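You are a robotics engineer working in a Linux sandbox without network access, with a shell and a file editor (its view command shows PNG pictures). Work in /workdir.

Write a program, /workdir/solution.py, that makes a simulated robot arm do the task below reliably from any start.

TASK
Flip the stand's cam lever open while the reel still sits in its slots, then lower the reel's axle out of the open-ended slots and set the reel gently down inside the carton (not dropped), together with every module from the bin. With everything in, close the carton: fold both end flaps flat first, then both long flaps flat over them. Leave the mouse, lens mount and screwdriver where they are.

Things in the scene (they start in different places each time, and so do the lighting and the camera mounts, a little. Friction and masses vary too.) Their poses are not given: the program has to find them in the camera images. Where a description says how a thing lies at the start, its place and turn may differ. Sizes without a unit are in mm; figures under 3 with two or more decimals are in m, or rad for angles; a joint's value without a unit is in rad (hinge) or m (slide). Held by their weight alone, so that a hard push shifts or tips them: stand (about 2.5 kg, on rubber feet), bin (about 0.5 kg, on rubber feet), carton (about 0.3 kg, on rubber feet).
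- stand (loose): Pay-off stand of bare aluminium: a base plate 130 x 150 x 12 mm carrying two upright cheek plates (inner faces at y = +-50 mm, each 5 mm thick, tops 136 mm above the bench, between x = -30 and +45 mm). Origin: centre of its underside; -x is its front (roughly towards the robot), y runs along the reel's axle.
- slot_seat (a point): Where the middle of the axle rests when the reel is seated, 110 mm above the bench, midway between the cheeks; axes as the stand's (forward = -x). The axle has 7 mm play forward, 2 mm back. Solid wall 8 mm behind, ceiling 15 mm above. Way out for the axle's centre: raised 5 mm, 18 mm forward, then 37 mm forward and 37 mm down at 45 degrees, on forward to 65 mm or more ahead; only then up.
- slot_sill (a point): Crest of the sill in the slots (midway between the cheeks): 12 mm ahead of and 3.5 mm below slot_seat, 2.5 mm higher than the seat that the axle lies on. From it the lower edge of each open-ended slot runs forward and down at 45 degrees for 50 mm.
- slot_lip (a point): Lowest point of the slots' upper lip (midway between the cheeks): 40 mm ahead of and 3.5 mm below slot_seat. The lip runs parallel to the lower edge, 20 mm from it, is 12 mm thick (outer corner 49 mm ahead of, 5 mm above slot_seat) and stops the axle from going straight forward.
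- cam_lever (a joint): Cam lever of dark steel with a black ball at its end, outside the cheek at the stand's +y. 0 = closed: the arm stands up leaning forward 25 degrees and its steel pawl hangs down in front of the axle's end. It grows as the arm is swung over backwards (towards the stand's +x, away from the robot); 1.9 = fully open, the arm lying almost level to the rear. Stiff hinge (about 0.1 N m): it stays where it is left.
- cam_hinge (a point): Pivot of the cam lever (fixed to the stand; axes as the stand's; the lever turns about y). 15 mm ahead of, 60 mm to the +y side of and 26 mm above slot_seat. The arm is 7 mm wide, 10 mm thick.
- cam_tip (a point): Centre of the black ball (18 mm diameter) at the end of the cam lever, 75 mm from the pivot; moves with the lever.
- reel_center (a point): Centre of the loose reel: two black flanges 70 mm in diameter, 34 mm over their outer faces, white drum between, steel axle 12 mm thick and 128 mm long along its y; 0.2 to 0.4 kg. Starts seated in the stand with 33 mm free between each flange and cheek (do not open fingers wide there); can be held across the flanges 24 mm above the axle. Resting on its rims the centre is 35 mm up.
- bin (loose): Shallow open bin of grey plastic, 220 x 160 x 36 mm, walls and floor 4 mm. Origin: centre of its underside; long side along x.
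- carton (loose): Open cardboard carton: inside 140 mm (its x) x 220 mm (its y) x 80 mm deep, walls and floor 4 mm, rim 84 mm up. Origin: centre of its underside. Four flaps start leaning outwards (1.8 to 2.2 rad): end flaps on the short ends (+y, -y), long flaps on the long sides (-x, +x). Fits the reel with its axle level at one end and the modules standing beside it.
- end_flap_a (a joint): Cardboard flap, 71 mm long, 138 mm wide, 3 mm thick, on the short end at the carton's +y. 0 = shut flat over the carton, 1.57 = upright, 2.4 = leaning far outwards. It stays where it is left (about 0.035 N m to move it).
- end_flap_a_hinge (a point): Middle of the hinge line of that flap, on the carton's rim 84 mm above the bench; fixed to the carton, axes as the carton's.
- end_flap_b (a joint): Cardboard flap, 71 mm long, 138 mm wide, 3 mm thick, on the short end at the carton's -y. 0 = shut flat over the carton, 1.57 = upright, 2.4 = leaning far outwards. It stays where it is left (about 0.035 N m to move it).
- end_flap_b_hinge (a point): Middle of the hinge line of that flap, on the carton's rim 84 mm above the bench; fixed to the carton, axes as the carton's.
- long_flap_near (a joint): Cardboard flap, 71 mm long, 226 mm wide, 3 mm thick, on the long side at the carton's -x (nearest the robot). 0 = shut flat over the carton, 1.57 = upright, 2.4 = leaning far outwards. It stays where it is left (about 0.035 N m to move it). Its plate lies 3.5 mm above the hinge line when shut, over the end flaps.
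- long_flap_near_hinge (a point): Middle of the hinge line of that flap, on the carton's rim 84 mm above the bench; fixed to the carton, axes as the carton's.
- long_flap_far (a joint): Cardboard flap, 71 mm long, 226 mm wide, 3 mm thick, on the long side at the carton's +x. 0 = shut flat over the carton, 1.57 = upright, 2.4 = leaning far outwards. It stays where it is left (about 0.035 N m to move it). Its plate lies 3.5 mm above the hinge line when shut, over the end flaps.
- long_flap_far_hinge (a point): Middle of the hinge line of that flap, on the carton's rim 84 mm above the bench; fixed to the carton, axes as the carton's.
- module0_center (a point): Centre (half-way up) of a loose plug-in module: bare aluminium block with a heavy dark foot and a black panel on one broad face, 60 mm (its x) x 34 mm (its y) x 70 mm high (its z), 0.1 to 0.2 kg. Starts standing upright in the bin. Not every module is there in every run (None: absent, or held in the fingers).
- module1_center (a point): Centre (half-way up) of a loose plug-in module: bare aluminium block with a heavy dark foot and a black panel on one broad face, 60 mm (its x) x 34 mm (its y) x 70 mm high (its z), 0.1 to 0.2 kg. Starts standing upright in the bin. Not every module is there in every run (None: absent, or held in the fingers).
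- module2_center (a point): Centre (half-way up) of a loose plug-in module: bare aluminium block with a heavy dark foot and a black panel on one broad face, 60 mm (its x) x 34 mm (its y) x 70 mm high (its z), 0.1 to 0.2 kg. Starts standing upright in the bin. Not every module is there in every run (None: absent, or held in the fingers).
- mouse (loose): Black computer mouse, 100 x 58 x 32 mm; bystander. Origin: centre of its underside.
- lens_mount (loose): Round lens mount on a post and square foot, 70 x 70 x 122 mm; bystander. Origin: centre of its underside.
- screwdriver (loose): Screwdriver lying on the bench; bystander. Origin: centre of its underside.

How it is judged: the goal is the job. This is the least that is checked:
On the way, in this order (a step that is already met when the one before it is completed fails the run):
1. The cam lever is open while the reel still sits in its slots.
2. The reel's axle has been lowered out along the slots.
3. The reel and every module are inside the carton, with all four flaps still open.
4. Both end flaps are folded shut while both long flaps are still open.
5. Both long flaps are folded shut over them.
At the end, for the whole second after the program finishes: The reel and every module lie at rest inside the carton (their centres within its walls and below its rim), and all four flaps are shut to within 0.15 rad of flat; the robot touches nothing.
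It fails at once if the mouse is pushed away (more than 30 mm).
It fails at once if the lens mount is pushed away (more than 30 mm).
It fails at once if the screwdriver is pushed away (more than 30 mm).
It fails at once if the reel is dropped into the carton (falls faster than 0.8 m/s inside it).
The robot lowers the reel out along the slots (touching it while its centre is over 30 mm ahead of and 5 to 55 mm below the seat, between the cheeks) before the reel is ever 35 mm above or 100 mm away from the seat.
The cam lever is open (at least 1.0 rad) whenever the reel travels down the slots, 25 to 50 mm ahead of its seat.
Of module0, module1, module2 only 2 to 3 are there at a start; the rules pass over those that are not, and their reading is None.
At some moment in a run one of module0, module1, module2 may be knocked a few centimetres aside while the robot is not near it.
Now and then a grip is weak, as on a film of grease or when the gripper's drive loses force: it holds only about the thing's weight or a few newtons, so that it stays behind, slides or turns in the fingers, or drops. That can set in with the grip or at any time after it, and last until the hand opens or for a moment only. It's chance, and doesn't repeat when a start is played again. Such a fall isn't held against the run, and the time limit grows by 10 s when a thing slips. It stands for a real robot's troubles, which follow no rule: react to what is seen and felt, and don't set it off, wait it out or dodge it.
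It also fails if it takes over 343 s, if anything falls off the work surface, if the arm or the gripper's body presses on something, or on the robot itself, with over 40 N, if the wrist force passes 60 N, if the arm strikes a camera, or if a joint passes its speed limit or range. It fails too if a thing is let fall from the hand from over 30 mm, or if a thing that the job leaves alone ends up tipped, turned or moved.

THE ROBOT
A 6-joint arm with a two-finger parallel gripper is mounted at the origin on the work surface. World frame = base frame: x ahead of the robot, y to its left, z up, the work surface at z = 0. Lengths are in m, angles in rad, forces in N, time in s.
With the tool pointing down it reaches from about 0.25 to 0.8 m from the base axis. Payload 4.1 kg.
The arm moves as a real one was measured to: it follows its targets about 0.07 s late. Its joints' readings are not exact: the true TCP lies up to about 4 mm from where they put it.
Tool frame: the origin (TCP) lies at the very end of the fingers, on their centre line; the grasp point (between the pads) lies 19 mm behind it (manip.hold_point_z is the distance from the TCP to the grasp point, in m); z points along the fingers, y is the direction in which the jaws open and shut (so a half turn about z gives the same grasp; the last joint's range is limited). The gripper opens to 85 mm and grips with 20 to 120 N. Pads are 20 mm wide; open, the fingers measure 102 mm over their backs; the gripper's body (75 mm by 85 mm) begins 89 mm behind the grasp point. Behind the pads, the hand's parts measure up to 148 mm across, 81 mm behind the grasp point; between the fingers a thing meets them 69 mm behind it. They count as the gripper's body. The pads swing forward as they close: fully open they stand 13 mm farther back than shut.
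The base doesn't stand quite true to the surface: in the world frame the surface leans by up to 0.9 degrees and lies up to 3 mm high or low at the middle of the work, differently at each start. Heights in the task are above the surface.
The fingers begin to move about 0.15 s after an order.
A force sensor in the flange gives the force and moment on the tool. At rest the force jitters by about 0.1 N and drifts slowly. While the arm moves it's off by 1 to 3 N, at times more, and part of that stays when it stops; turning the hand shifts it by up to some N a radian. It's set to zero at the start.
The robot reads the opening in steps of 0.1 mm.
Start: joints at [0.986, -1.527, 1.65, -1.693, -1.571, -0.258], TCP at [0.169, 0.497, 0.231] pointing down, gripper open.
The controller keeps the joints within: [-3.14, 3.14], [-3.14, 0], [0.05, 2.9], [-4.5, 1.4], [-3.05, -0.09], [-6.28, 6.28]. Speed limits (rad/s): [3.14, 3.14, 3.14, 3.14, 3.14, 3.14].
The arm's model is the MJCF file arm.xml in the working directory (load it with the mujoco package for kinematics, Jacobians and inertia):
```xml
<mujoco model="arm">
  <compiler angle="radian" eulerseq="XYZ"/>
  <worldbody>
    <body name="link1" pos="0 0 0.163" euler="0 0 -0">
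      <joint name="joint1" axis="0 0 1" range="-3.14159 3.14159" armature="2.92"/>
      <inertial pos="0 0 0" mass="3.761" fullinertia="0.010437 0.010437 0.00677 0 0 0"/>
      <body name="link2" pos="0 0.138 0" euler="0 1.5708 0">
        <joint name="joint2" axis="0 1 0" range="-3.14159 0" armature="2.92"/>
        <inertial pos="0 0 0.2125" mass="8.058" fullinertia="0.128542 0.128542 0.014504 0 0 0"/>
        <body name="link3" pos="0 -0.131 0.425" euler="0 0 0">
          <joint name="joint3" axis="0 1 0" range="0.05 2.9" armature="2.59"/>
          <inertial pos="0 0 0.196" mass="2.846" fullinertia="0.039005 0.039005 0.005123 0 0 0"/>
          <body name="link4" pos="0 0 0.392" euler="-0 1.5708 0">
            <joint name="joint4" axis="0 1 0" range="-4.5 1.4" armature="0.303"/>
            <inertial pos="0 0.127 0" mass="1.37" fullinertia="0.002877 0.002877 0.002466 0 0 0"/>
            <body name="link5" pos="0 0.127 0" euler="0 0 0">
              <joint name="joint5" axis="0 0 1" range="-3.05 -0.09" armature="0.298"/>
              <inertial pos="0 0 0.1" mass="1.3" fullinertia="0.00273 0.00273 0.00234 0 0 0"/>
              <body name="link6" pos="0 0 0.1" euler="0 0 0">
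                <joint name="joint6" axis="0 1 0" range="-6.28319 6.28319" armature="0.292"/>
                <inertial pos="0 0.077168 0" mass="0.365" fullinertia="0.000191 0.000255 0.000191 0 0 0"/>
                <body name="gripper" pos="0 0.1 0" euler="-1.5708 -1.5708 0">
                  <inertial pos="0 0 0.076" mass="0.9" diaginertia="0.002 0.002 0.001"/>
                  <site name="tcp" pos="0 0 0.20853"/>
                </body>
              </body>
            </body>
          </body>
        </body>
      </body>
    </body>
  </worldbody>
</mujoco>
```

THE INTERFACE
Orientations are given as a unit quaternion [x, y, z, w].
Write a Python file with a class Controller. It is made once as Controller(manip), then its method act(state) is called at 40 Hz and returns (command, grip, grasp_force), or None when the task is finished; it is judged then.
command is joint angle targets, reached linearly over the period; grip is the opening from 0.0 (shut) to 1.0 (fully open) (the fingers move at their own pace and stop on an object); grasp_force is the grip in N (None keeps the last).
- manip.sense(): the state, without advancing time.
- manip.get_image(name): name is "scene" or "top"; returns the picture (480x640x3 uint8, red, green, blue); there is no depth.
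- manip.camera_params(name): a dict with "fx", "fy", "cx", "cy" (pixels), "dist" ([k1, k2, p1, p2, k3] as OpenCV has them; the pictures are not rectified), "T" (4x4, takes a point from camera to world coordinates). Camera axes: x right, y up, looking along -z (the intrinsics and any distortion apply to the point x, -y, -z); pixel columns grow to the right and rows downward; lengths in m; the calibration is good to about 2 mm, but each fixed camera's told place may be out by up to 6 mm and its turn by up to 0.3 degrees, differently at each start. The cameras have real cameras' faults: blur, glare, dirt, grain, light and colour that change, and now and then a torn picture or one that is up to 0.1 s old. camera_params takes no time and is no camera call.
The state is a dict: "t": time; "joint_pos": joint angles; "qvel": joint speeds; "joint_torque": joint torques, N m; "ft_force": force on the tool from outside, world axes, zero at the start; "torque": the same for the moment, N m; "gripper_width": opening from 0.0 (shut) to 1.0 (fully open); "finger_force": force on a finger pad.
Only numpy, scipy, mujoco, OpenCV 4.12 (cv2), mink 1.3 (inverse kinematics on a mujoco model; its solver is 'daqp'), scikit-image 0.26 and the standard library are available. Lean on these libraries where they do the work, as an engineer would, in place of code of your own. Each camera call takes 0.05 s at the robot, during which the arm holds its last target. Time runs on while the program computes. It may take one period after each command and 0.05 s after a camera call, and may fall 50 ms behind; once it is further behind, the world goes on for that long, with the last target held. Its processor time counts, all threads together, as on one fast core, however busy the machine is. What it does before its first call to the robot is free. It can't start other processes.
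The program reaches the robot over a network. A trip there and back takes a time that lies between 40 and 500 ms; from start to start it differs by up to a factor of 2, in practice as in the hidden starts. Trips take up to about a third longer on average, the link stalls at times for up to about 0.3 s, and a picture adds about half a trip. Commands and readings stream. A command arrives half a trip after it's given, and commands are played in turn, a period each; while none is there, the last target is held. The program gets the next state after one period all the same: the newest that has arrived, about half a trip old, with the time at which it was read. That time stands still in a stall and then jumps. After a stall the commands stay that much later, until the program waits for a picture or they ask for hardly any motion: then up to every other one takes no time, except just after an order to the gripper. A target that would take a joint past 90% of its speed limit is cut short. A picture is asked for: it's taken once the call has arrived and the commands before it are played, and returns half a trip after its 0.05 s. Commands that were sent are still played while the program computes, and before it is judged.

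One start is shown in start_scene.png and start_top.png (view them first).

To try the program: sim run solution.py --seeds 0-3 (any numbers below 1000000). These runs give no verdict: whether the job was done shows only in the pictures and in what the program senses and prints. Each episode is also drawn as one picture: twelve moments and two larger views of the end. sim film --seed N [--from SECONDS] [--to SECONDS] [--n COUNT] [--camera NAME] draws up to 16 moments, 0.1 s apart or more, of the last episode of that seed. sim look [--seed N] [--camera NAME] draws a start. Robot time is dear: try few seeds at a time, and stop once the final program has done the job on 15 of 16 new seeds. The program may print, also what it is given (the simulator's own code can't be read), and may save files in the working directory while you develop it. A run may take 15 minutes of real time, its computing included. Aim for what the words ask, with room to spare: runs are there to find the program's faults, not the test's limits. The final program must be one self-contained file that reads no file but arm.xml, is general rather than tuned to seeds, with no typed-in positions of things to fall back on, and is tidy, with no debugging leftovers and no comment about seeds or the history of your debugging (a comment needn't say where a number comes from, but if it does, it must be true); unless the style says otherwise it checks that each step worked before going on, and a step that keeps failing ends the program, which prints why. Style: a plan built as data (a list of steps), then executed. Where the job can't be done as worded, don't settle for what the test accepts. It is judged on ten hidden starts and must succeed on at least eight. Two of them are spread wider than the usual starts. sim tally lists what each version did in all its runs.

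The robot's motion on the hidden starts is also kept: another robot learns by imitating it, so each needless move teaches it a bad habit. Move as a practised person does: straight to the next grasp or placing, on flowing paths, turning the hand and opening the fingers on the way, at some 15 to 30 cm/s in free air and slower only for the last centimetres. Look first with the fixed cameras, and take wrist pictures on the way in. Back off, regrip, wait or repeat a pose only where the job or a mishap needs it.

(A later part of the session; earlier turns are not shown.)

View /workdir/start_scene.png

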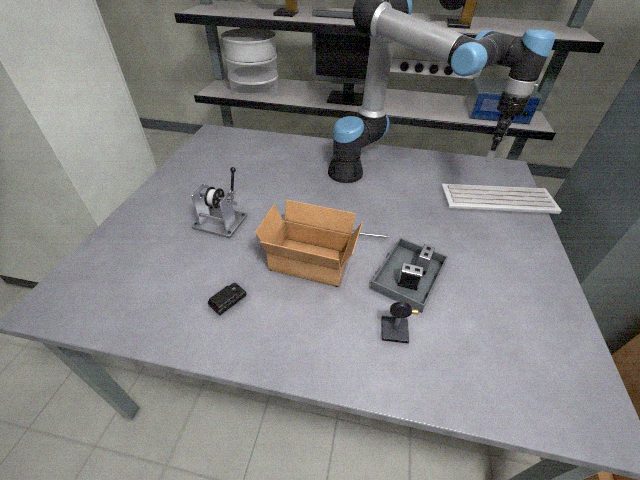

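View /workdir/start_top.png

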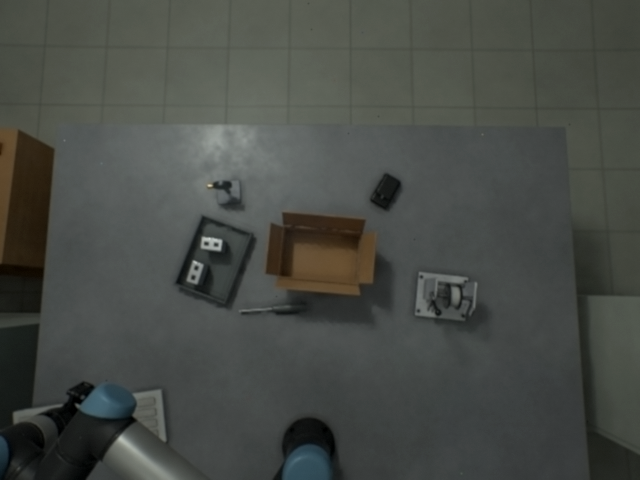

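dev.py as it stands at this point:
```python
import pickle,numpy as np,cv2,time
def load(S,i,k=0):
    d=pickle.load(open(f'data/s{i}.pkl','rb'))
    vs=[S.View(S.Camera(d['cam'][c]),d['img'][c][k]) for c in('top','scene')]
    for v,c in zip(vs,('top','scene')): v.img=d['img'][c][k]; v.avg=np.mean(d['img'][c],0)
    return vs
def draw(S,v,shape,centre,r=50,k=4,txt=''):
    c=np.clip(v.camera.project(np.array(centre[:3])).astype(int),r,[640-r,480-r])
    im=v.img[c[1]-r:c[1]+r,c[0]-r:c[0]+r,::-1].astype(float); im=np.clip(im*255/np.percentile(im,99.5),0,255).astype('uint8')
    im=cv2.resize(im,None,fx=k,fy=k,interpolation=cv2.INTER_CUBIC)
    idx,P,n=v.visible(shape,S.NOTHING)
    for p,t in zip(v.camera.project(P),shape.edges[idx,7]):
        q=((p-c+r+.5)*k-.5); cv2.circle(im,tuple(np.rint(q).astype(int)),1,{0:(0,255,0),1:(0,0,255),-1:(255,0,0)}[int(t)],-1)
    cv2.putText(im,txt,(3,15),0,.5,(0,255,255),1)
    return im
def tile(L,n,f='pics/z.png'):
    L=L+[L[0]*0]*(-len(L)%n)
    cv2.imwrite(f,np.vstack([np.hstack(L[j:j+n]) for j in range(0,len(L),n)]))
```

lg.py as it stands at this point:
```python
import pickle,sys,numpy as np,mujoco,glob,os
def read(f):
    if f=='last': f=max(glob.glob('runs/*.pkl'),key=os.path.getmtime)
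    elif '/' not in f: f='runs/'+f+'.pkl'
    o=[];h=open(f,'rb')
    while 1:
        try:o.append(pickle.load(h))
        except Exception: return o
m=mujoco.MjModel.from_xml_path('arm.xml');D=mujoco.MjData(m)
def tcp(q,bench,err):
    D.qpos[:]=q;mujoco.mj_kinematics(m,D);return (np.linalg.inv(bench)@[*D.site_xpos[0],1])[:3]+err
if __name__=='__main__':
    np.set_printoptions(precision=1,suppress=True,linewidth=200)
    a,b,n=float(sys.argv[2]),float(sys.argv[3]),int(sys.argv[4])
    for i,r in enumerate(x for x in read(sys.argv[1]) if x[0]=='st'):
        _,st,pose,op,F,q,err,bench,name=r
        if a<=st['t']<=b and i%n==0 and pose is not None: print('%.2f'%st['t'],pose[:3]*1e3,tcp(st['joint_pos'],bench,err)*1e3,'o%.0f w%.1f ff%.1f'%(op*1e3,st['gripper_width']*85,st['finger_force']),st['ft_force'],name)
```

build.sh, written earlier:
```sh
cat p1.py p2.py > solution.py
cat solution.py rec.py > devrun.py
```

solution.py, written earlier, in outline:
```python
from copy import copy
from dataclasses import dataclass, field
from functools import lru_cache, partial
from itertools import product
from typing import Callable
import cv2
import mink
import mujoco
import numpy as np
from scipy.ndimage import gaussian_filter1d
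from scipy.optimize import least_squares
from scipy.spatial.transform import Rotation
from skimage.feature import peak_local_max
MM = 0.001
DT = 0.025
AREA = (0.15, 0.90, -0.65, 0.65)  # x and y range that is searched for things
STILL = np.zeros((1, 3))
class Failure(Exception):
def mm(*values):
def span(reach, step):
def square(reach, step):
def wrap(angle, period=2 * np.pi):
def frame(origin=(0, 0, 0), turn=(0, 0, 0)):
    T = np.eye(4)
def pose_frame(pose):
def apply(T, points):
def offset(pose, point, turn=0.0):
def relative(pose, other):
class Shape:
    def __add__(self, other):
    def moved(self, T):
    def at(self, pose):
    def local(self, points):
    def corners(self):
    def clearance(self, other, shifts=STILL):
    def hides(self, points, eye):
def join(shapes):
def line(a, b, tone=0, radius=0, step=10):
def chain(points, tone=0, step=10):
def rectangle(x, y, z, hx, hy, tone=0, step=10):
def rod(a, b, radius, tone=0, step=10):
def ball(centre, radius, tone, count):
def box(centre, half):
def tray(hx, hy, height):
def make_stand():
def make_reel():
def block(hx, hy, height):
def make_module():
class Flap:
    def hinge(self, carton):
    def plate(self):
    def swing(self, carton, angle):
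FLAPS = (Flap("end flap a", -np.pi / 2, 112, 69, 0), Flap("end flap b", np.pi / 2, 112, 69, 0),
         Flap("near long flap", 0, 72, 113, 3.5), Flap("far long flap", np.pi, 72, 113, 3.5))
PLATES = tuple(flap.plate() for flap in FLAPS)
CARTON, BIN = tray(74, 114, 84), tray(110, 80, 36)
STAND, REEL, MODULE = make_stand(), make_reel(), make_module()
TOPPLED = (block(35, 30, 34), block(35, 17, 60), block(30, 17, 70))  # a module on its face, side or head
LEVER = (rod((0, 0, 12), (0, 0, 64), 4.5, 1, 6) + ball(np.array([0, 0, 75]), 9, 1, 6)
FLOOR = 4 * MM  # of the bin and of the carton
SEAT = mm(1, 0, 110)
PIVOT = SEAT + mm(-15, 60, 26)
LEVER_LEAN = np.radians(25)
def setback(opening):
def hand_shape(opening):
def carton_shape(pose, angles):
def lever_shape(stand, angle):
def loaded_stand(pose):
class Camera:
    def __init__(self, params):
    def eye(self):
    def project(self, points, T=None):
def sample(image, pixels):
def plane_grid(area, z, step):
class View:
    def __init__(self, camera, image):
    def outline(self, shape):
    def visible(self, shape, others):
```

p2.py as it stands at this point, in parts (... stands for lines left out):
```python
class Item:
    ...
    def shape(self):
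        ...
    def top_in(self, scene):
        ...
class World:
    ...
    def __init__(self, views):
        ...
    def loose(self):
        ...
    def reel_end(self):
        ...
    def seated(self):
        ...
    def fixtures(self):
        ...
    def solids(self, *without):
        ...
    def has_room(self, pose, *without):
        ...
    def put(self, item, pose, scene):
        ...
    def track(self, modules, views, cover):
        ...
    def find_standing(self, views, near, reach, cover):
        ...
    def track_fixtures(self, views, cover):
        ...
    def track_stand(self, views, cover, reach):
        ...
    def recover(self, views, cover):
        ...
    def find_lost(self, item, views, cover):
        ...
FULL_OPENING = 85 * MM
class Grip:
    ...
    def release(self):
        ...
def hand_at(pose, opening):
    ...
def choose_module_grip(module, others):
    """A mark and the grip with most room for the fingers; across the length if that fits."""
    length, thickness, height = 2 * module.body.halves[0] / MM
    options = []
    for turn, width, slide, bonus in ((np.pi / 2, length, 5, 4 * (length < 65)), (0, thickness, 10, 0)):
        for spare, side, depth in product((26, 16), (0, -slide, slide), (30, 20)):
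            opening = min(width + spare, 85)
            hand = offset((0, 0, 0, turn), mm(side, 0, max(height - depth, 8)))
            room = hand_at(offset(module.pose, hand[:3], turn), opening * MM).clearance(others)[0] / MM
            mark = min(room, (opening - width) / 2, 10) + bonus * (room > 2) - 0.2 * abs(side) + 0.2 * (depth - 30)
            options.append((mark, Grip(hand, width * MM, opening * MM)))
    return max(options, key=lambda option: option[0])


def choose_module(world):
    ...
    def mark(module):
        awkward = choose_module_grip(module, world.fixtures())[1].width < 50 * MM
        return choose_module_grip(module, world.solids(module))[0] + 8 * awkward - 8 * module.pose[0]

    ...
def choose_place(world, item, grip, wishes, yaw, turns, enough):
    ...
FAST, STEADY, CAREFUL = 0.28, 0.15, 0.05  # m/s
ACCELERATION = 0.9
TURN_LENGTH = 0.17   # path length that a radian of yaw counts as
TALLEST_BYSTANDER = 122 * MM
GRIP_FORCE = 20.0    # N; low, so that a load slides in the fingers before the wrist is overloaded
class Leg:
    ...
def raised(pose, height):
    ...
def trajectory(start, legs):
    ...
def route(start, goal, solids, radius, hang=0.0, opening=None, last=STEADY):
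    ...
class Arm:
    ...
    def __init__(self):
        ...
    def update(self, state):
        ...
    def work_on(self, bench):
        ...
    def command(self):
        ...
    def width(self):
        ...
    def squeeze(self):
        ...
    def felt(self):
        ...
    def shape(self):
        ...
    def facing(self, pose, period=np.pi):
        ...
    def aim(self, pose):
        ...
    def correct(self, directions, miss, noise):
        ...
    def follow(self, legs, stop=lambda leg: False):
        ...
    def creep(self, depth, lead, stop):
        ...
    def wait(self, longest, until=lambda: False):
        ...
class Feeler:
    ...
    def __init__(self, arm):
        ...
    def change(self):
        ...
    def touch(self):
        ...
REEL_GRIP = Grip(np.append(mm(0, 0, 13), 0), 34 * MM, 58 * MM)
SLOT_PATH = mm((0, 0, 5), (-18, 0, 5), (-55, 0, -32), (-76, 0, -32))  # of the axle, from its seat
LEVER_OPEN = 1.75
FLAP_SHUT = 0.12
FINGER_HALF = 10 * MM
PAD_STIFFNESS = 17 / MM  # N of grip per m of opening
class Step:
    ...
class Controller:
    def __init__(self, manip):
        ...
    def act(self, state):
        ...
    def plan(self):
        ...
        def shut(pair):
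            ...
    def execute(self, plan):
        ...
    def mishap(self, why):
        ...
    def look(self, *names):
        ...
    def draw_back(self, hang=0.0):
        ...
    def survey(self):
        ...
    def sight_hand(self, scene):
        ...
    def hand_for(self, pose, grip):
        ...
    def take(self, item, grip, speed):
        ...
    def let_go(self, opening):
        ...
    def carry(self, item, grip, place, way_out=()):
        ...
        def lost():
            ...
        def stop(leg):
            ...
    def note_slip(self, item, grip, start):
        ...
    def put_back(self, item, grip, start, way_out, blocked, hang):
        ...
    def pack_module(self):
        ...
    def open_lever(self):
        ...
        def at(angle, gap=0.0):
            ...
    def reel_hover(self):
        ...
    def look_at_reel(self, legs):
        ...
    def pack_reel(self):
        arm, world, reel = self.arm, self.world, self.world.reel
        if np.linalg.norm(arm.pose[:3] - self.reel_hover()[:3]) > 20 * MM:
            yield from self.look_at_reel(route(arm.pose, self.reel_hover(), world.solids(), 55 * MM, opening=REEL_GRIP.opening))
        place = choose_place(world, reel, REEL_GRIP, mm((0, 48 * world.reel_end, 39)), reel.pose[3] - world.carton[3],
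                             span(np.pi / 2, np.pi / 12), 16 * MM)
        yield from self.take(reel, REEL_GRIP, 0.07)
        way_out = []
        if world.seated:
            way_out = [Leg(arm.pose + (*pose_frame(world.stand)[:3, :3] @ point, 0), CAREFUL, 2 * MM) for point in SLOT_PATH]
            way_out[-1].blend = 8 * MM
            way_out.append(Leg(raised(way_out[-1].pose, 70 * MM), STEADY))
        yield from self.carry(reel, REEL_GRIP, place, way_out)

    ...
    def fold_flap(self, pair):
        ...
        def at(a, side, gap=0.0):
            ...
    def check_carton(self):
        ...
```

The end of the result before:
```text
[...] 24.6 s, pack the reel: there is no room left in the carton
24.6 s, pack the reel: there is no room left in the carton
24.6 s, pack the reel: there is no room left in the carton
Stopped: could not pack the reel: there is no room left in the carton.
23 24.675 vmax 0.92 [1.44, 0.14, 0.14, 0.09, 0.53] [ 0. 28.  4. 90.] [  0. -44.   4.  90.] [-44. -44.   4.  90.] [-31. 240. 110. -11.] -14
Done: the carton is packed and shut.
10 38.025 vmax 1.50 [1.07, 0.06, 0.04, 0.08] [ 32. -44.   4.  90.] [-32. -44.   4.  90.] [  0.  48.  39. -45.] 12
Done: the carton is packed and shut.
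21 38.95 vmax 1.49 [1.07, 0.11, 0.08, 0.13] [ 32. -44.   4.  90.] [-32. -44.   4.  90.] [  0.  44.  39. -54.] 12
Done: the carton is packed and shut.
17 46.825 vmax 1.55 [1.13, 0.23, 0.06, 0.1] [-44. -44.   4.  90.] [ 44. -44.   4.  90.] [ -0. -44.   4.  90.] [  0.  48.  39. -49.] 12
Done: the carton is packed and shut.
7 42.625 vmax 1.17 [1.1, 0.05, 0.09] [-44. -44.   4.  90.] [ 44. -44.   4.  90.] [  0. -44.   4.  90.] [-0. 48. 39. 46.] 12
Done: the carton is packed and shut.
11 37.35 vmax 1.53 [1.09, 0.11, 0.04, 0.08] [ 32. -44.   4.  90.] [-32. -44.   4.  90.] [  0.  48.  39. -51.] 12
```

```bash
cd /workdir; cat > t11.py <<'E'
import solution as S; from dev import *
from solution import *
np.set_printoptions(precision=1,suppress=True,linewidth=200)
u=np.array([1e3,1e3,1e3,57.3])
for i in (23,13):
  w=World(load(S,i));print(w.flaps*100)
  for m in w.modules:
    print(relative(w.carton,m.pose)*u,[(round(a,1),g.hand*u,g.opening) for a,g in (choose_module_grip(m,w.fixtures()),choose_module_grip(m,w.solids(m)))])
    print([round(hand_at(offset(m.pose,mm(0,0,z),np.pi/2),o*MM).clearance(w.fixtures())[0]*1e3) for z in(40,50) for o in(85,76)])
E
python t11.py
```

```text
[216.3 213.5 214.7 197.8]
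[ -24.6 -230.7    4.   107.3] [(np.float64(10.0), array([ 0.,  0., 40.,  0.]), np.float64(0.06)), (np.float64(5.5), array([ 0.,  0., 50., 90.]), 0.085)]
[-5, 1, 4, 3]
[ -73.6 -245.6    4.    83.6] [(np.float64(14.0), array([ 0.,  0., 40., 90.]), 0.085), (np.float64(13.4), array([ 0.,  0., 40., 90.]), 0.085)]
[21, 25, 21, 25]
[-132.6 -247.4    4.    96.7] [(np.float64(14.0), array([ 0.,  0., 40., 90.]), 0.085), (np.float64(14.0), array([ 0.,  0., 40., 90.]), 0.085)]
[50, 50, 50, 50]
[207.9 214.  203.5 222.1]
[-111.6  287.8    4.    67.8] [(np.float64(14.0), array([ 0.,  0., 40., 90.]), 0.085), (np.float64(14.0), array([ 0.,  0., 40., 90.]), 0.085)]
[50, 50, 50, 50]
[-60.6 236.2   4.   78.4] [(np.float64(12.0), array([ 0.,  0., 40., 90.]), np.float64(0.076)), (np.float64(12.0), array([ 0.,  0., 40., 90.]), np.float64(0.076))]
[5, 10, 6, 5]
[-180.3  303.8    4.    85.2] [(np.float64(14.0), array([ 0.,  0., 40., 90.]), 0.085), (np.float64(14.0), array([ 0.,  0., 40., 90.]), 0.085)]
[50, 50, 50, 50]
```

```bash
cd /workdir; python - <<'E'
s=open('p2.py').read()
s=s.replace("4 * (length < 65)","10 * (length < 65)")
s=s.replace("""        return choose_module_grip(module, world.solids(module))[0] + 8 * awkward - 8 * module.pose[0]""","""        ease = choose_module_grip(module, world.solids(module))[0]
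        return ease + 20 * (awkward and ease > 3) - 8 * module.pose[0]""")
s=s.replace('''        place = choose_place(world, reel, REEL_GRIP, mm((0, 48 * world.reel_end, 39)), reel.pose[3] - world.carton[3],
                             span(np.pi / 2, np.pi / 12), 16 * MM)
''','''        if world.loose:
            return
        try:
            place = choose_place(world, reel, REEL_GRIP, mm((0, 48 * world.reel_end, 39)),
                                 reel.pose[3] - world.carton[3], span(np.pi / 2, np.pi / 12), 16 * MM)
        except Failure:  # have the module that is most in the way packed again
            max(world.modules, key=lambda m: world.reel_end * relative(world.carton, m.pose)[1]).packed = False
            raise
''')
open('p2.py','w').write(s)
E
sh build.sh; python fake.py 23; time sim run devrun.py --seeds 0-2,4-8 2>&1 | cut -c1-200
```

```text
Done: the carton is packed and shut.
23 41.65 vmax 1.38 [1.58, 0.38, 0.27, 0.14] [ 44. -44.   4.  90.] [  0. -44.   4.  90.] [-44. -44.   4.  90.] [  0.  48.  39. -56.] 12
seed 0: ran (74.78 s, 3.65 s of it while the program computed)
  peaks (forces smoothed over 0.04 s; joint_speed as a share of its limit): {'wrist_N': 17.9, 'joint_speed': 0.48}
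  printed:
    runs/9734896749
      6.0 miss [3.7 1.3] err [-2.3  2.8  0.4]
      14.1 miss [0.8 0.3] err [-2.8  3.3  0.5]
      22.1 miss [-0.5  0.4] err [-2.8  2.9  0.9]
      33.3 miss [-3.3 -0. ] err [-4.7  0.2 -0.6]
      45.4 miss [-3.4] err [-6.7  0.3 -4. ]
    45.9 s, fold the end flaps: the end flap b is held up
      53.8 miss [-0.1] err [-6.7  0.3 -4.1]
    54.2 s, fold the end flaps: the end flap b is held up
      61.8 miss [0.] err [-6.7  0.3 -4.1]
      65.3 miss [0.2] err [-6.7  0.3 -4. ]
      68.8 miss [-0.1] err [-6.7  0.3 -4.1]
      72.0 miss [0.1] err [-6.7  0.3 -4. ]
    Done: the carton is packed and shut.
seed 1: ran (82.91 s, 6.93 s of it while the program computed)
  peaks (forces smoothed over 0.04 s; joint_speed as a share of its limit): {'wrist_N': 21.59, 'joint_speed': 0.24}
  printed:
    runs/9734842241
      3.7 miss [1.8 1.7] err [-0.8  1.8  1.2]
      12.5 miss [-0.   0.5] err [-1.1  1.8  1.5]
    14.8 s, pack the modules: it stayed behind
      15.5 miss [0.2 0.2] err [-1.1  1.9  1.6]
      23.8 miss [-0.1  0. ] err [-1.2  1.8  1.6]
      34.7 miss [ 2.2 -1.9] err [-2.1  3.3 -0.8]
      43.8 miss [34.] err [18.8 13.  32. ]
    45.3 s, fold the end flaps: the end flap a is held up
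    53.5 s, pack the modules: a module is no longer where it was
    59.0 s, pack the modules: a module is no longer where it was
    64.6 s, pack the modules: a module is no longer where it was
    70.2 s, pack the modules: a module is no longer where it was
    75.7 s, pack the modules: a module is no longer where it was
    81.2 s, pack the modules: a module is no longer where it was
    Stopped: could not pack the modules: a module is no longer where it was.
seed 2: stopped at 45.52 s: the force at the wrist passed 60 N (45.52 s, 2.68 s of it while the program computed)
  peaks (forces smoothed over 0.04 s; joint_speed as a share of its limit): {'wrist_N': 61.19, 'joint_speed': 0.53}
  printed:
    runs/9734773049
      5.9 miss [ 5.2 -1.8] err [-1.1  4.6 -1.8]
      14.7 miss [-0.  -0.4] err [-0.9  4.7 -2. ]
      25.7 miss [-4.   2.5] err [-4.3  1.5 -1.7]
      34.9 miss [33.6] err [16.7 -1.5 30.8]
    36.6 s, fold the end flaps: the end flap b is held up
    40.8 s, fold the end flaps: the end flap b is held up
seed 4: stopped at 55.20 s: the force at the wrist passed 60 N (55.2 s, 2.58 s of it while the program computed)
  peaks (forces smoothed over 0.04 s; joint_speed as a share of its limit): {'wrist_N': 68.13, 'joint_speed': 0.3}
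  printed:
    runs/9734906399
      6.2 miss [3.3 1. ] err [-2.   2.5  0.3]
      16.2 miss [ 2.2 -0.3] err [-2.8  4.2 -0.2]
      25.9 miss [-0.2 -0. ] err [-2.7  4.1 -0.2]
      37.6 miss [-4.3  1. ] err [-6.  1. -1.]
      46.5 miss [30.3] err [13.7 -4.7 28.3]
    48.2 s, fold the end flaps: the end flap b is held up
seed 5: stopped at 50.18 s: the force at the wrist passed 60 N (50.18 s, 2.45 s of it while the program computed)
  peaks (forces smoothed over 0.04 s; joint_speed as a share of its limit): {'wrist_N': 63.37, 'joint_speed': 0.38}
  printed:
    runs/9810163106
      4.5 miss [-1.9  1.3] err [-1.3 -1.6  0.7]
      12.8 miss [0. 0.] err [-1.3 -1.6  0.7]
      21.1 miss [0.8 0.1] err [-1.2 -1.   0.8]
      31.9 miss [1.2 1.3] err [-2.5 -0.2  1.4]
      41.6 miss [33.6] err [19.   9.  33.9]
    43.2 s, fold the end flaps: the end flap a is held up
seed 6: ran (60.96 s, 4.78 s of it while the program computed)
  peaks (forces smoothed over 0.04 s; joint_speed as a share of its limit): {'wrist_N': 13.79, 'joint_speed': 0.42}
  printed:
    runs/9834443685
      5.8 miss [-0.2  0.4] err [-0.2 -0.3  0.3]
      13.7 miss [ 0.1 -0.2] err [-0.1 -0.2  0.2]
      21.7 miss [-0.2 -0.1] err [ 0.  -0.3  0.2]
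      32.1 miss [-0.2  2.2] err [-1.1 -0.4  1.7]
    43.6 s, fold the end flaps: the end flap a is held up
    51.2 s, fold the end flaps: the end flap b is held up
    59.5 s, fold the end flaps: the end flap b is held up
    Stopped: could not fold the end flaps: the end flap b is held up.
seed 7: stopped at 32.68 s: the force at the wrist passed 60 N (32.68 s, 1.4 s of it while the program computed)
  peaks (forces smoothed over 0.04 s; joint_speed as a share of its limit): {'wrist_N': 63.61, 'joint_speed': 0.26}
  printed:
    runs/9860746731
      3.8 miss [-0.9  2.7] err [-2.1 -0.5  1.5]
      12.4 miss [-0.2  0. ] err [-2.2 -0.6  1.5]
      22.4 miss [ 2.6 -0.7] err [-3.8  0.9 -0. ]
      31.1 miss [28.9] err [11.2 10.2 27.8]
seed 8: stopped at 43.47 s: the force at the wrist passed 60 N (43.47 s, 1.9 s of it while the program computed)
  peaks (forces smoothed over 0.04 s; joint_speed as a share of its limit): {'wrist_N': 62.15, 'joint_speed': 0.42}
  printed:
    runs/9893116413
      6.0 miss [0.3 0.4] err [-0.3  0.1  0.3]
      16.0 miss [0.5 0.3] err [-0.7  0.4  0.4]
    16.0 s, pack the modules: a module is no longer where it was
      21.5 miss [-0.1  2.1] err [-1.7  0.1  1.6]
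      32.6 miss [-0.  -3.2] err [-0.5 -0.  -0.9]
      41.8 miss [32.5] err [22.9 -1.8 30.5]
seed 0 drawn, picture: /workdir/pics/film_37_0.png
seed 1 drawn, picture: /workdir/pics/film_37_1.png
seed 2 drawn, picture: /workdir/pics/film_37_2.png
seed 4 drawn, picture: /workdir/pics/film_37_4.png
seed 5 drawn, picture: /workdir/pics/film_37_5.png
seed 6 drawn, picture: /workdir/pics/film_37_6.png
seed 7 drawn, picture: /workdir/pics/film_37_7.png
seed 8 drawn, picture: /workdir/pics/film_37_8.png
8 run

real	3m54.012s
user	0m0.038s
sys	0m0.004s
```

```bash
cd /workdir; python lg.py 9860746731 28.6 33 3; echo; python lg.py 9834443685 41 43.8 4
```

```text
28.66 [522.7 -71.6 175.6] [521.4 -88.2 212.6] o0 w32.6 ff22.3 [-1.1 -0.2 -3.2] pack_reel/carry/follow
28.73 [522.7 -71.5 164.3] [522.  -80.2 205.8] o0 w32.6 ff22.3 [-0.1  0.6 -3.4] pack_reel/carry/follow
28.81 [522.7 -71.5 153.1] [522.4 -74.6 195.3] o0 w32.6 ff22.3 [ 1.   0.7 -2.9] pack_reel/carry/follow
28.89 [522.7 -71.5 141.8] [522.6 -72.  183.2] o0 w32.6 ff22.3 [-0.1 -0.2 -2.5] pack_reel/carry/follow
28.96 [522.7 -71.5 130.6] [522.6 -71.4 173.2] o0 w32.6 ff22.3 [ 0.2 -1.4 -2.3] pack_reel/carry/follow
29.04 [522.7 -71.5 119.3] [522.6 -71.3 160.7] o0 w32.6 ff22.3 [ 0.8 -0.4 -2.5] pack_reel/carry/follow
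29.11 [522.7 -71.5 108.1] [522.6 -71.4 150.7] o0 w32.6 ff22.3 [ 0.3 -0.  -2.3] pack_reel/carry/follow
29.18 [522.7 -71.5  96.8] [522.6 -71.4 139.5] o0 w32.6 ff22.3 [ 0.3 -0.9 -2.5] pack_reel/carry/follow
29.24 [522.7 -71.5  85.9] [522.6 -71.4 130.7] o0 w32.6 ff22.3 [-0.1 -0.5 -2.9] pack_reel/carry/follow
29.33 [522.7 -71.5  77.9] [522.6 -71.4 117. ] o0 w32.6 ff22.3 [-0.3 -0.5 -2.3] pack_reel/carry/follow
29.41 [522.7 -71.5  73.5] [522.6 -71.4 105.7] o33 w32.6 ff22.3 [ 0.6 -0.9 -2.5] pack_reel/carry/follow
29.48 [522.7 -71.5  69.8] [522.6 -71.4  94.5] o33 w32.6 ff22.3 [ 0.7 -0.1 -1.7] pack_reel/carry/follow
29.57 [522.7 -71.5  66. ] [522.4 -71.3  83. ] o33 w32.6 ff22.3 [ 0.2 -1.2 -3.8] pack_reel/carry/follow
29.63 [522.7 -71.5  62.3] [522.3 -71.3  76.7] o33 w32.6 ff22.3 [-0.5 -0.8 -3.5] pack_reel/carry/follow
29.71 [522.7 -71.5  58.6] [522.4 -71.3  72.5] o33 w32.6 ff22.3 [ 0.2 -1.  -3.2] pack_reel/carry/follow
29.78 [522.7 -71.5  56.3] [522.5 -71.4  68.8] o33 w33.4 ff9.1 [ 0.3 -0.8 -2.6] pack_reel/carry/follow
29.86 [522.7 -71.5  56. ] [522.6 -71.4  65.1] o33 w33.4 ff9.0 [-0.  -0.4 -3.2] pack_reel/carry/follow
29.94 [522.7 -71.5  56. ] [522.6 -71.4  60.9] o33 w33.4 ff9.0 [ 0.  -0.6 -2.2] pack_reel/carry/creep
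30.01 [522.7 -71.5  55.8] [522.5 -71.4  57.9] o33 w33.4 ff9.0 [ 0.8 -0.7 -3. ] pack_reel/carry/creep
30.08 [522.7 -71.5  55.1] [522.4 -71.3  56. ] o33 w33.4 ff9.0 [ 0.1 -0.7 -3.3] pack_reel/carry/creep
30.17 [522.7 -71.5  54.5] [522.5 -71.3  55.7] o33 w33.4 ff9.0 [-0.2 -0.5 -2.4] pack_reel/carry/creep
30.23 [522.7 -71.5  53.8] [522.5 -71.4  55.7] o33 w33.4 ff9.0 [ 0.   0.  -2.5] pack_reel/carry/creep
30.31 [522.7 -71.5  53.1] [522.6 -71.4  55.2] o33 w33.4 ff9.0 [-0.3 -0.6 -2.5] pack_reel/carry/creep
30.38 [522.7 -71.5  52.5] [522.5 -71.4  54.5] o33 w33.4 ff9.0 [ 0.4 -0.6 -3. ] pack_reel/carry/creep
30.46 [522.7 -71.5  51.8] [522.6 -71.4  53.9] o33 w33.4 ff9.3 [-0.3  0.2  0.7] pack_reel/carry/creep
30.53 [522.7 -71.5  51.8] [522.7 -71.4  53.6] o46 w33.4 ff10.0 [-3.5  1.5  8.8] pack_reel/carry/let_go/wait
30.61 [522.7 -71.5  51.8] [522.9 -71.4  53.3] o46 w33.4 ff10.6 [-5.8  2.4 16. ] pack_reel/carry/let_go/wait
30.68 [522.7 -71.5  51.8] [523.1 -71.4  53. ] o46 w33.4 ff11.0 [-6.2  4.  20.1] pack_reel/carry/let_go/wait
30.76 [522.7 -71.5  52. ] [523.2 -71.3  52.9] o46 w33.4 ff11.1 [-6.3  3.8 20.7] fold_flap/follow
30.82 [522.7 -71.5  54.7] [523.2 -71.3  52.8] o46 w33.8 ff3.0 [-2.7  1.9  7.7] fold_flap/follow
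30.92 [522.7 -71.5  62.3] [522.8 -71.4  52. ] o46 w45.7 ff0.0 [ 0.4 -0.9 -0.1] fold_flap/follow
30.97 [522.7 -71.5  74.9] [522.7 -71.4  51.9] o46 w46.0 ff0.0 [-0.  -0.8 -0.2] fold_flap/follow
31.05 [522.7 -71.5  85. ] [522.6 -71.4  52.9] o46 w46.0 ff0.0 [ 0.7 -0.8 -0.6] fold_flap/follow
31.14 [537.7 -62.2 114.2] [537.4 -62.1  86.8] o46 w46.0 ff0.0 [ 0.4 -0.8 -0.7] fold_flap/follow
31.20 [537.7 -62.1 116.8] [537.4 -62.1  94.7] o46 w46.0 ff0.0 [-0.3 -0.9 -1.5] fold_flap/follow
31.29 [537.6 -61.5 124.4] [537.9 -62.3 109.4] o46 w46.0 ff0.0 [ 0.3 -0.   2. ] fold_flap/follow
31.36 [537.  -58.  135.3] [538.2 -62.3 114.1] o46 w46.0 ff0.0 [ 0.6 -0.8  0.3] fold_flap/follow
31.43 [535.5 -50.  144.2] [537.7 -62.1 116.6] o0 w46.0 ff0.0 [ 0.2 -0.9 -1.1] fold_flap/follow
31.50 [533.2 -36.9 149.2] [537.4 -61.6 122.2] o0 w46.0 ff0.0 [ 0.2 -0.9 -1.1] fold_flap/follow
31.57 [530.1 -20.1 152.8] [537.  -59.  132.2] o0 w46.0 ff0.0 [ 0.3 -1.8 -0.3] fold_flap/follow
31.66 [526.9  -2.7 156.5] [535.9 -51.2 142.8] o0 w46.0 ff0.0 [-0.1 -1.8  1.1] fold_flap/follow
31.73 [523.8  14.7 160.1] [533.7 -39.  148.6] o0 w40.1 ff0.0 [ 0.7 -1.3  0.5] fold_flap/follow
31.81 [520.6  32.2 163.5] [530.7 -22.7 152.4] o0 w29.0 ff0.0 [-0.4 -0.6 -0.5] fold_flap/follow
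31.89 [517.5  49.7 166.2] [527.1  -3.3 156.4] o0 w16.5 ff0.0 [ 0.1  0.1 -1.3] fold_flap/follow
31.96 [514.3  67.3 167.9] [524.3  12.2 159.6] o0 w6.6 ff0.0 [ 0.3  0.9 -0.8] fold_flap/follow
32.03 [511.1  84.9 168.9] [521.2  29.6 163.1] o0 w0.1 ff0.0 [-0.1 -0.  -0.2] fold_flap/follow
32.11 [507.9 102.6 169.1] [518.   47.1 165.8] o0 w0.0 ff0.0 [-1.5 -0.   1.3] fold_flap/follow
32.17 [504.9 119.  169.1] [515.2  62.8 167.6] o0 w0.0 ff0.0 [-1.2  0.8 -0.8] fold_flap/follow
32.27 [502.6 131.6 168.6] [511.3  84.3 168.9] o0 w0.0 ff0.0 [-0.1  0.2 -1. ] fold_flap/follow
32.33 [501.2 139.5 164.9] [508.4 100.  169.1] o0 w0.0 ff0.0 [-1.2 -0.2 -0.2] fold_flap/follow
32.41 [500.5 143.1 156.3] [505.4 116.5 169.1] o0 w0.0 ff0.4 [-0.3 -0.2  0.1] fold_flap/follow
32.48 [500.4 143.6 145.4] [503.1 129.6 168.7] o0 w-0.0 ff0.3 [-0.   1.9  1.1] fold_flap/follow
32.54 [500.4 143.5 136.5] [501.8 136.8 166.6] o0 w0.0 ff0.2 [-1.3  2.2  0.2] fold_flap/follow

41.02 [646.1  -8.9 124.8] [645.7  -8.9  56.6] o46 w46.0 ff0.0 [ 2.1 -1.6 -2.5] fold_flap/follow
41.12 [645.7  -5.5 149.3] [645.7  -8.9  70.2] o46 w46.0 ff0.0 [ 1.8 -2.1 -2.3] fold_flap/follow
41.23 [644.7   4.6 164.3] [645.9  -9.   95.9] o0 w46.0 ff0.0 [ 2.1 -2.4 -0.4] fold_flap/follow
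41.33 [642.9  22.3 170.7] [646.1  -8.8 123.9] o0 w46.0 ff0.0 [ 1.9 -1.7 -0.8] fold_flap/follow
41.42 [640.6  44.7 171.2] [646.   -5.6 148.6] o0 w46.0 ff0.0 [ 2.2 -3.6  2.2] fold_flap/follow
41.52 [638.2  67.2 170.6] [645.    4.3 164. ] o0 w46.0 ff0.0 [ 2.2 -3.4  0.5] fold_flap/follow
41.62 [636.   89.2 168.7] [643.2  21.7 170.7] o0 w38.9 ff0.0 [ 3.3 -3.4  0.2] fold_flap/follow
41.71 [634.2 106.4 166. ] [641.2  40.1 171.4] o0 w26.4 ff0.0 [ 3.1 -2.5 -0. ] fold_flap/follow
41.82 [633.3 115.5 158.4] [638.6  64.7 170.8] o0 w10.3 ff0.0 [ 3.5 -2.5 -0.4] fold_flap/follow
41.92 [633.1 117.6 144.4] [636.1  88.5 168.8] o0 w0.0 ff0.0 [ 2.1 -2.6 -0.6] fold_flap/follow
42.02 [633.  117.4 132.3] [634.5 104.6 166.3] o0 w0.0 ff0.0 [ 1.3 -3.6  0.7] fold_flap/follow
42.12 [632.7 113.1 129.4] [633.5 115.2 158.7] o0 w0.0 ff0.0 [ 1.2 -3.6  1.8] fold_flap/follow
42.23 [631.7 102.  132.3] [633.1 117.7 145.1] o0 w0.0 ff0.0 [ 1.3 -4.2 -0.3] fold_flap/follow
42.33 [630.6  89.6 136.2] [632.8 117.3 132.8] o0 w0.0 ff0.0 [ 2.1 -3.8 -0.6] fold_flap/follow
42.42 [629.5  77.2 139.5] [632.3 113.1 129.2] o0 w0.0 ff0.0 [ 2.4 -2.3 -0.5] fold_flap/follow
42.52 [628.4  64.3 140.7] [631.6 102.6 132. ] o0 w-0.0 ff1.6 [1.9 0.5 2.4] fold_flap/follow
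42.62 [627.3  51.5 139.1] [630.7  90.3 136.2] o0 w-0.0 ff0.7 [ 1.9 -2.9  1.9] fold_flap/follow
42.73 [626.2  39.4 134.6] [629.7  77.6 139.6] o0 w-0.0 ff0.5 [ 2.9 -2.6  1.2] fold_flap/follow
42.81 [625.3  28.6 127.5] [628.7  66.9 140.7] o0 w-0.0 ff0.4 [ 2.2 -3.4  0.2] fold_flap/follow
42.92 [624.5  19.7 118.1] [627.4  52.  139.2] o0 w-0.0 ff0.5 [ 1.2 -3.   0.8] fold_flap/follow
43.02 [623.9  13.2 107.1] [626.3  39.9 134.7] o0 w-0.0 ff0.5 [ 2.4 -2.6 -0.1] fold_flap/follow
43.12 [623.7  10.2  99.1] [625.4  29.1 127.7] o0 w-0.0 ff0.4 [ 1.4 -2.6  0.9] fold_flap/follow
43.23 [623.5   8.7  94.2] [624.6  20.2 118.4] o0 w-0.0 ff0.4 [ 1.3 -2.5  0.4] fold_flap/follow
43.33 [623.5   8.   91.6] [624.   13.6 107.6] o0 w-0.0 ff0.4 [ 2.3 -3.8  0.5] fold_flap/follow
43.42 [623.5   8.   91.5] [623.5  10.3  99.2] o0 w-0.0 ff0.3 [ 2.3 -3.4  0. ] fold_flap/creep
43.52 [623.5   8.   91.5] [623.5   8.8  94.4] o0 w-0.0 ff0.3 [ 1.8 -3.6  0.2] fold_flap/creep
43.59 [623.5   8.   91.6] [623.5   8.3  92.3] o0 w-0.0 ff6.6 [-0.3 -1.1 12.3] survey/draw_back/follow
43.59 [623.5   8.   96.2] [623.5   8.3  92.3] o0 w-0.0 ff6.6 [-0.3 -1.1 12.3] survey/draw_back/follow
```

```bash
cd /workdir; cat > rr.py <<'E'
import solution as S; from dev import *; from lg import read
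from solution import *
def looks(f):
    R=read(f); cams={r[1]:r[2] for r in R if r[0]=='cam'}; out=[]
    for r in R:
        if r[0]=='img':
            _,n,im,t,pose,op,q,err,snap=r; snap=pickle.loads(snap)
            c=Camera(cams[n])
            if snap: c.T=snap['T'][n]
            v=View(c,im);v.img=im;v.name=n;v.t=t;v.snap=snap
            a=Arm();a.joints.update(q);a.pose=pose;a.opening=op;a.error=err
            if snap:a.bench=snap['bench']
            v.arm=a;out.append(v)
    return out
E
cat > t12.py <<'E'
from rr import *
L=[]
for f in '9734896749 9734842241 9734773049 9734906399 9810163106 9834443685 9860746731 9893116413'.split():
    v=[v for v in looks(f) if v.name=='top' and v.snap and v.arm.opening<.06 and v.arm.opening>.05][0]
    a=v.arm
    T=np.linalg.inv(a.bench)@a.joints.get_transform_frame_to_world('link5','body').as_matrix(); T[:3,3]+=a.error
    sh=a.shape()+chain([(39*np.cos(t),-50,100+39*np.sin(t)) for t in np.linspace(0,6.283,30)]).moved(T)
    sh.halves[-1]*=.5
    L.append(draw(S,v,sh,a.pose+[0,0,.2,0],r=70,k=3,txt=f))
tile(L,4)
E
python t12.py
```

View /workdir/pics/z.png

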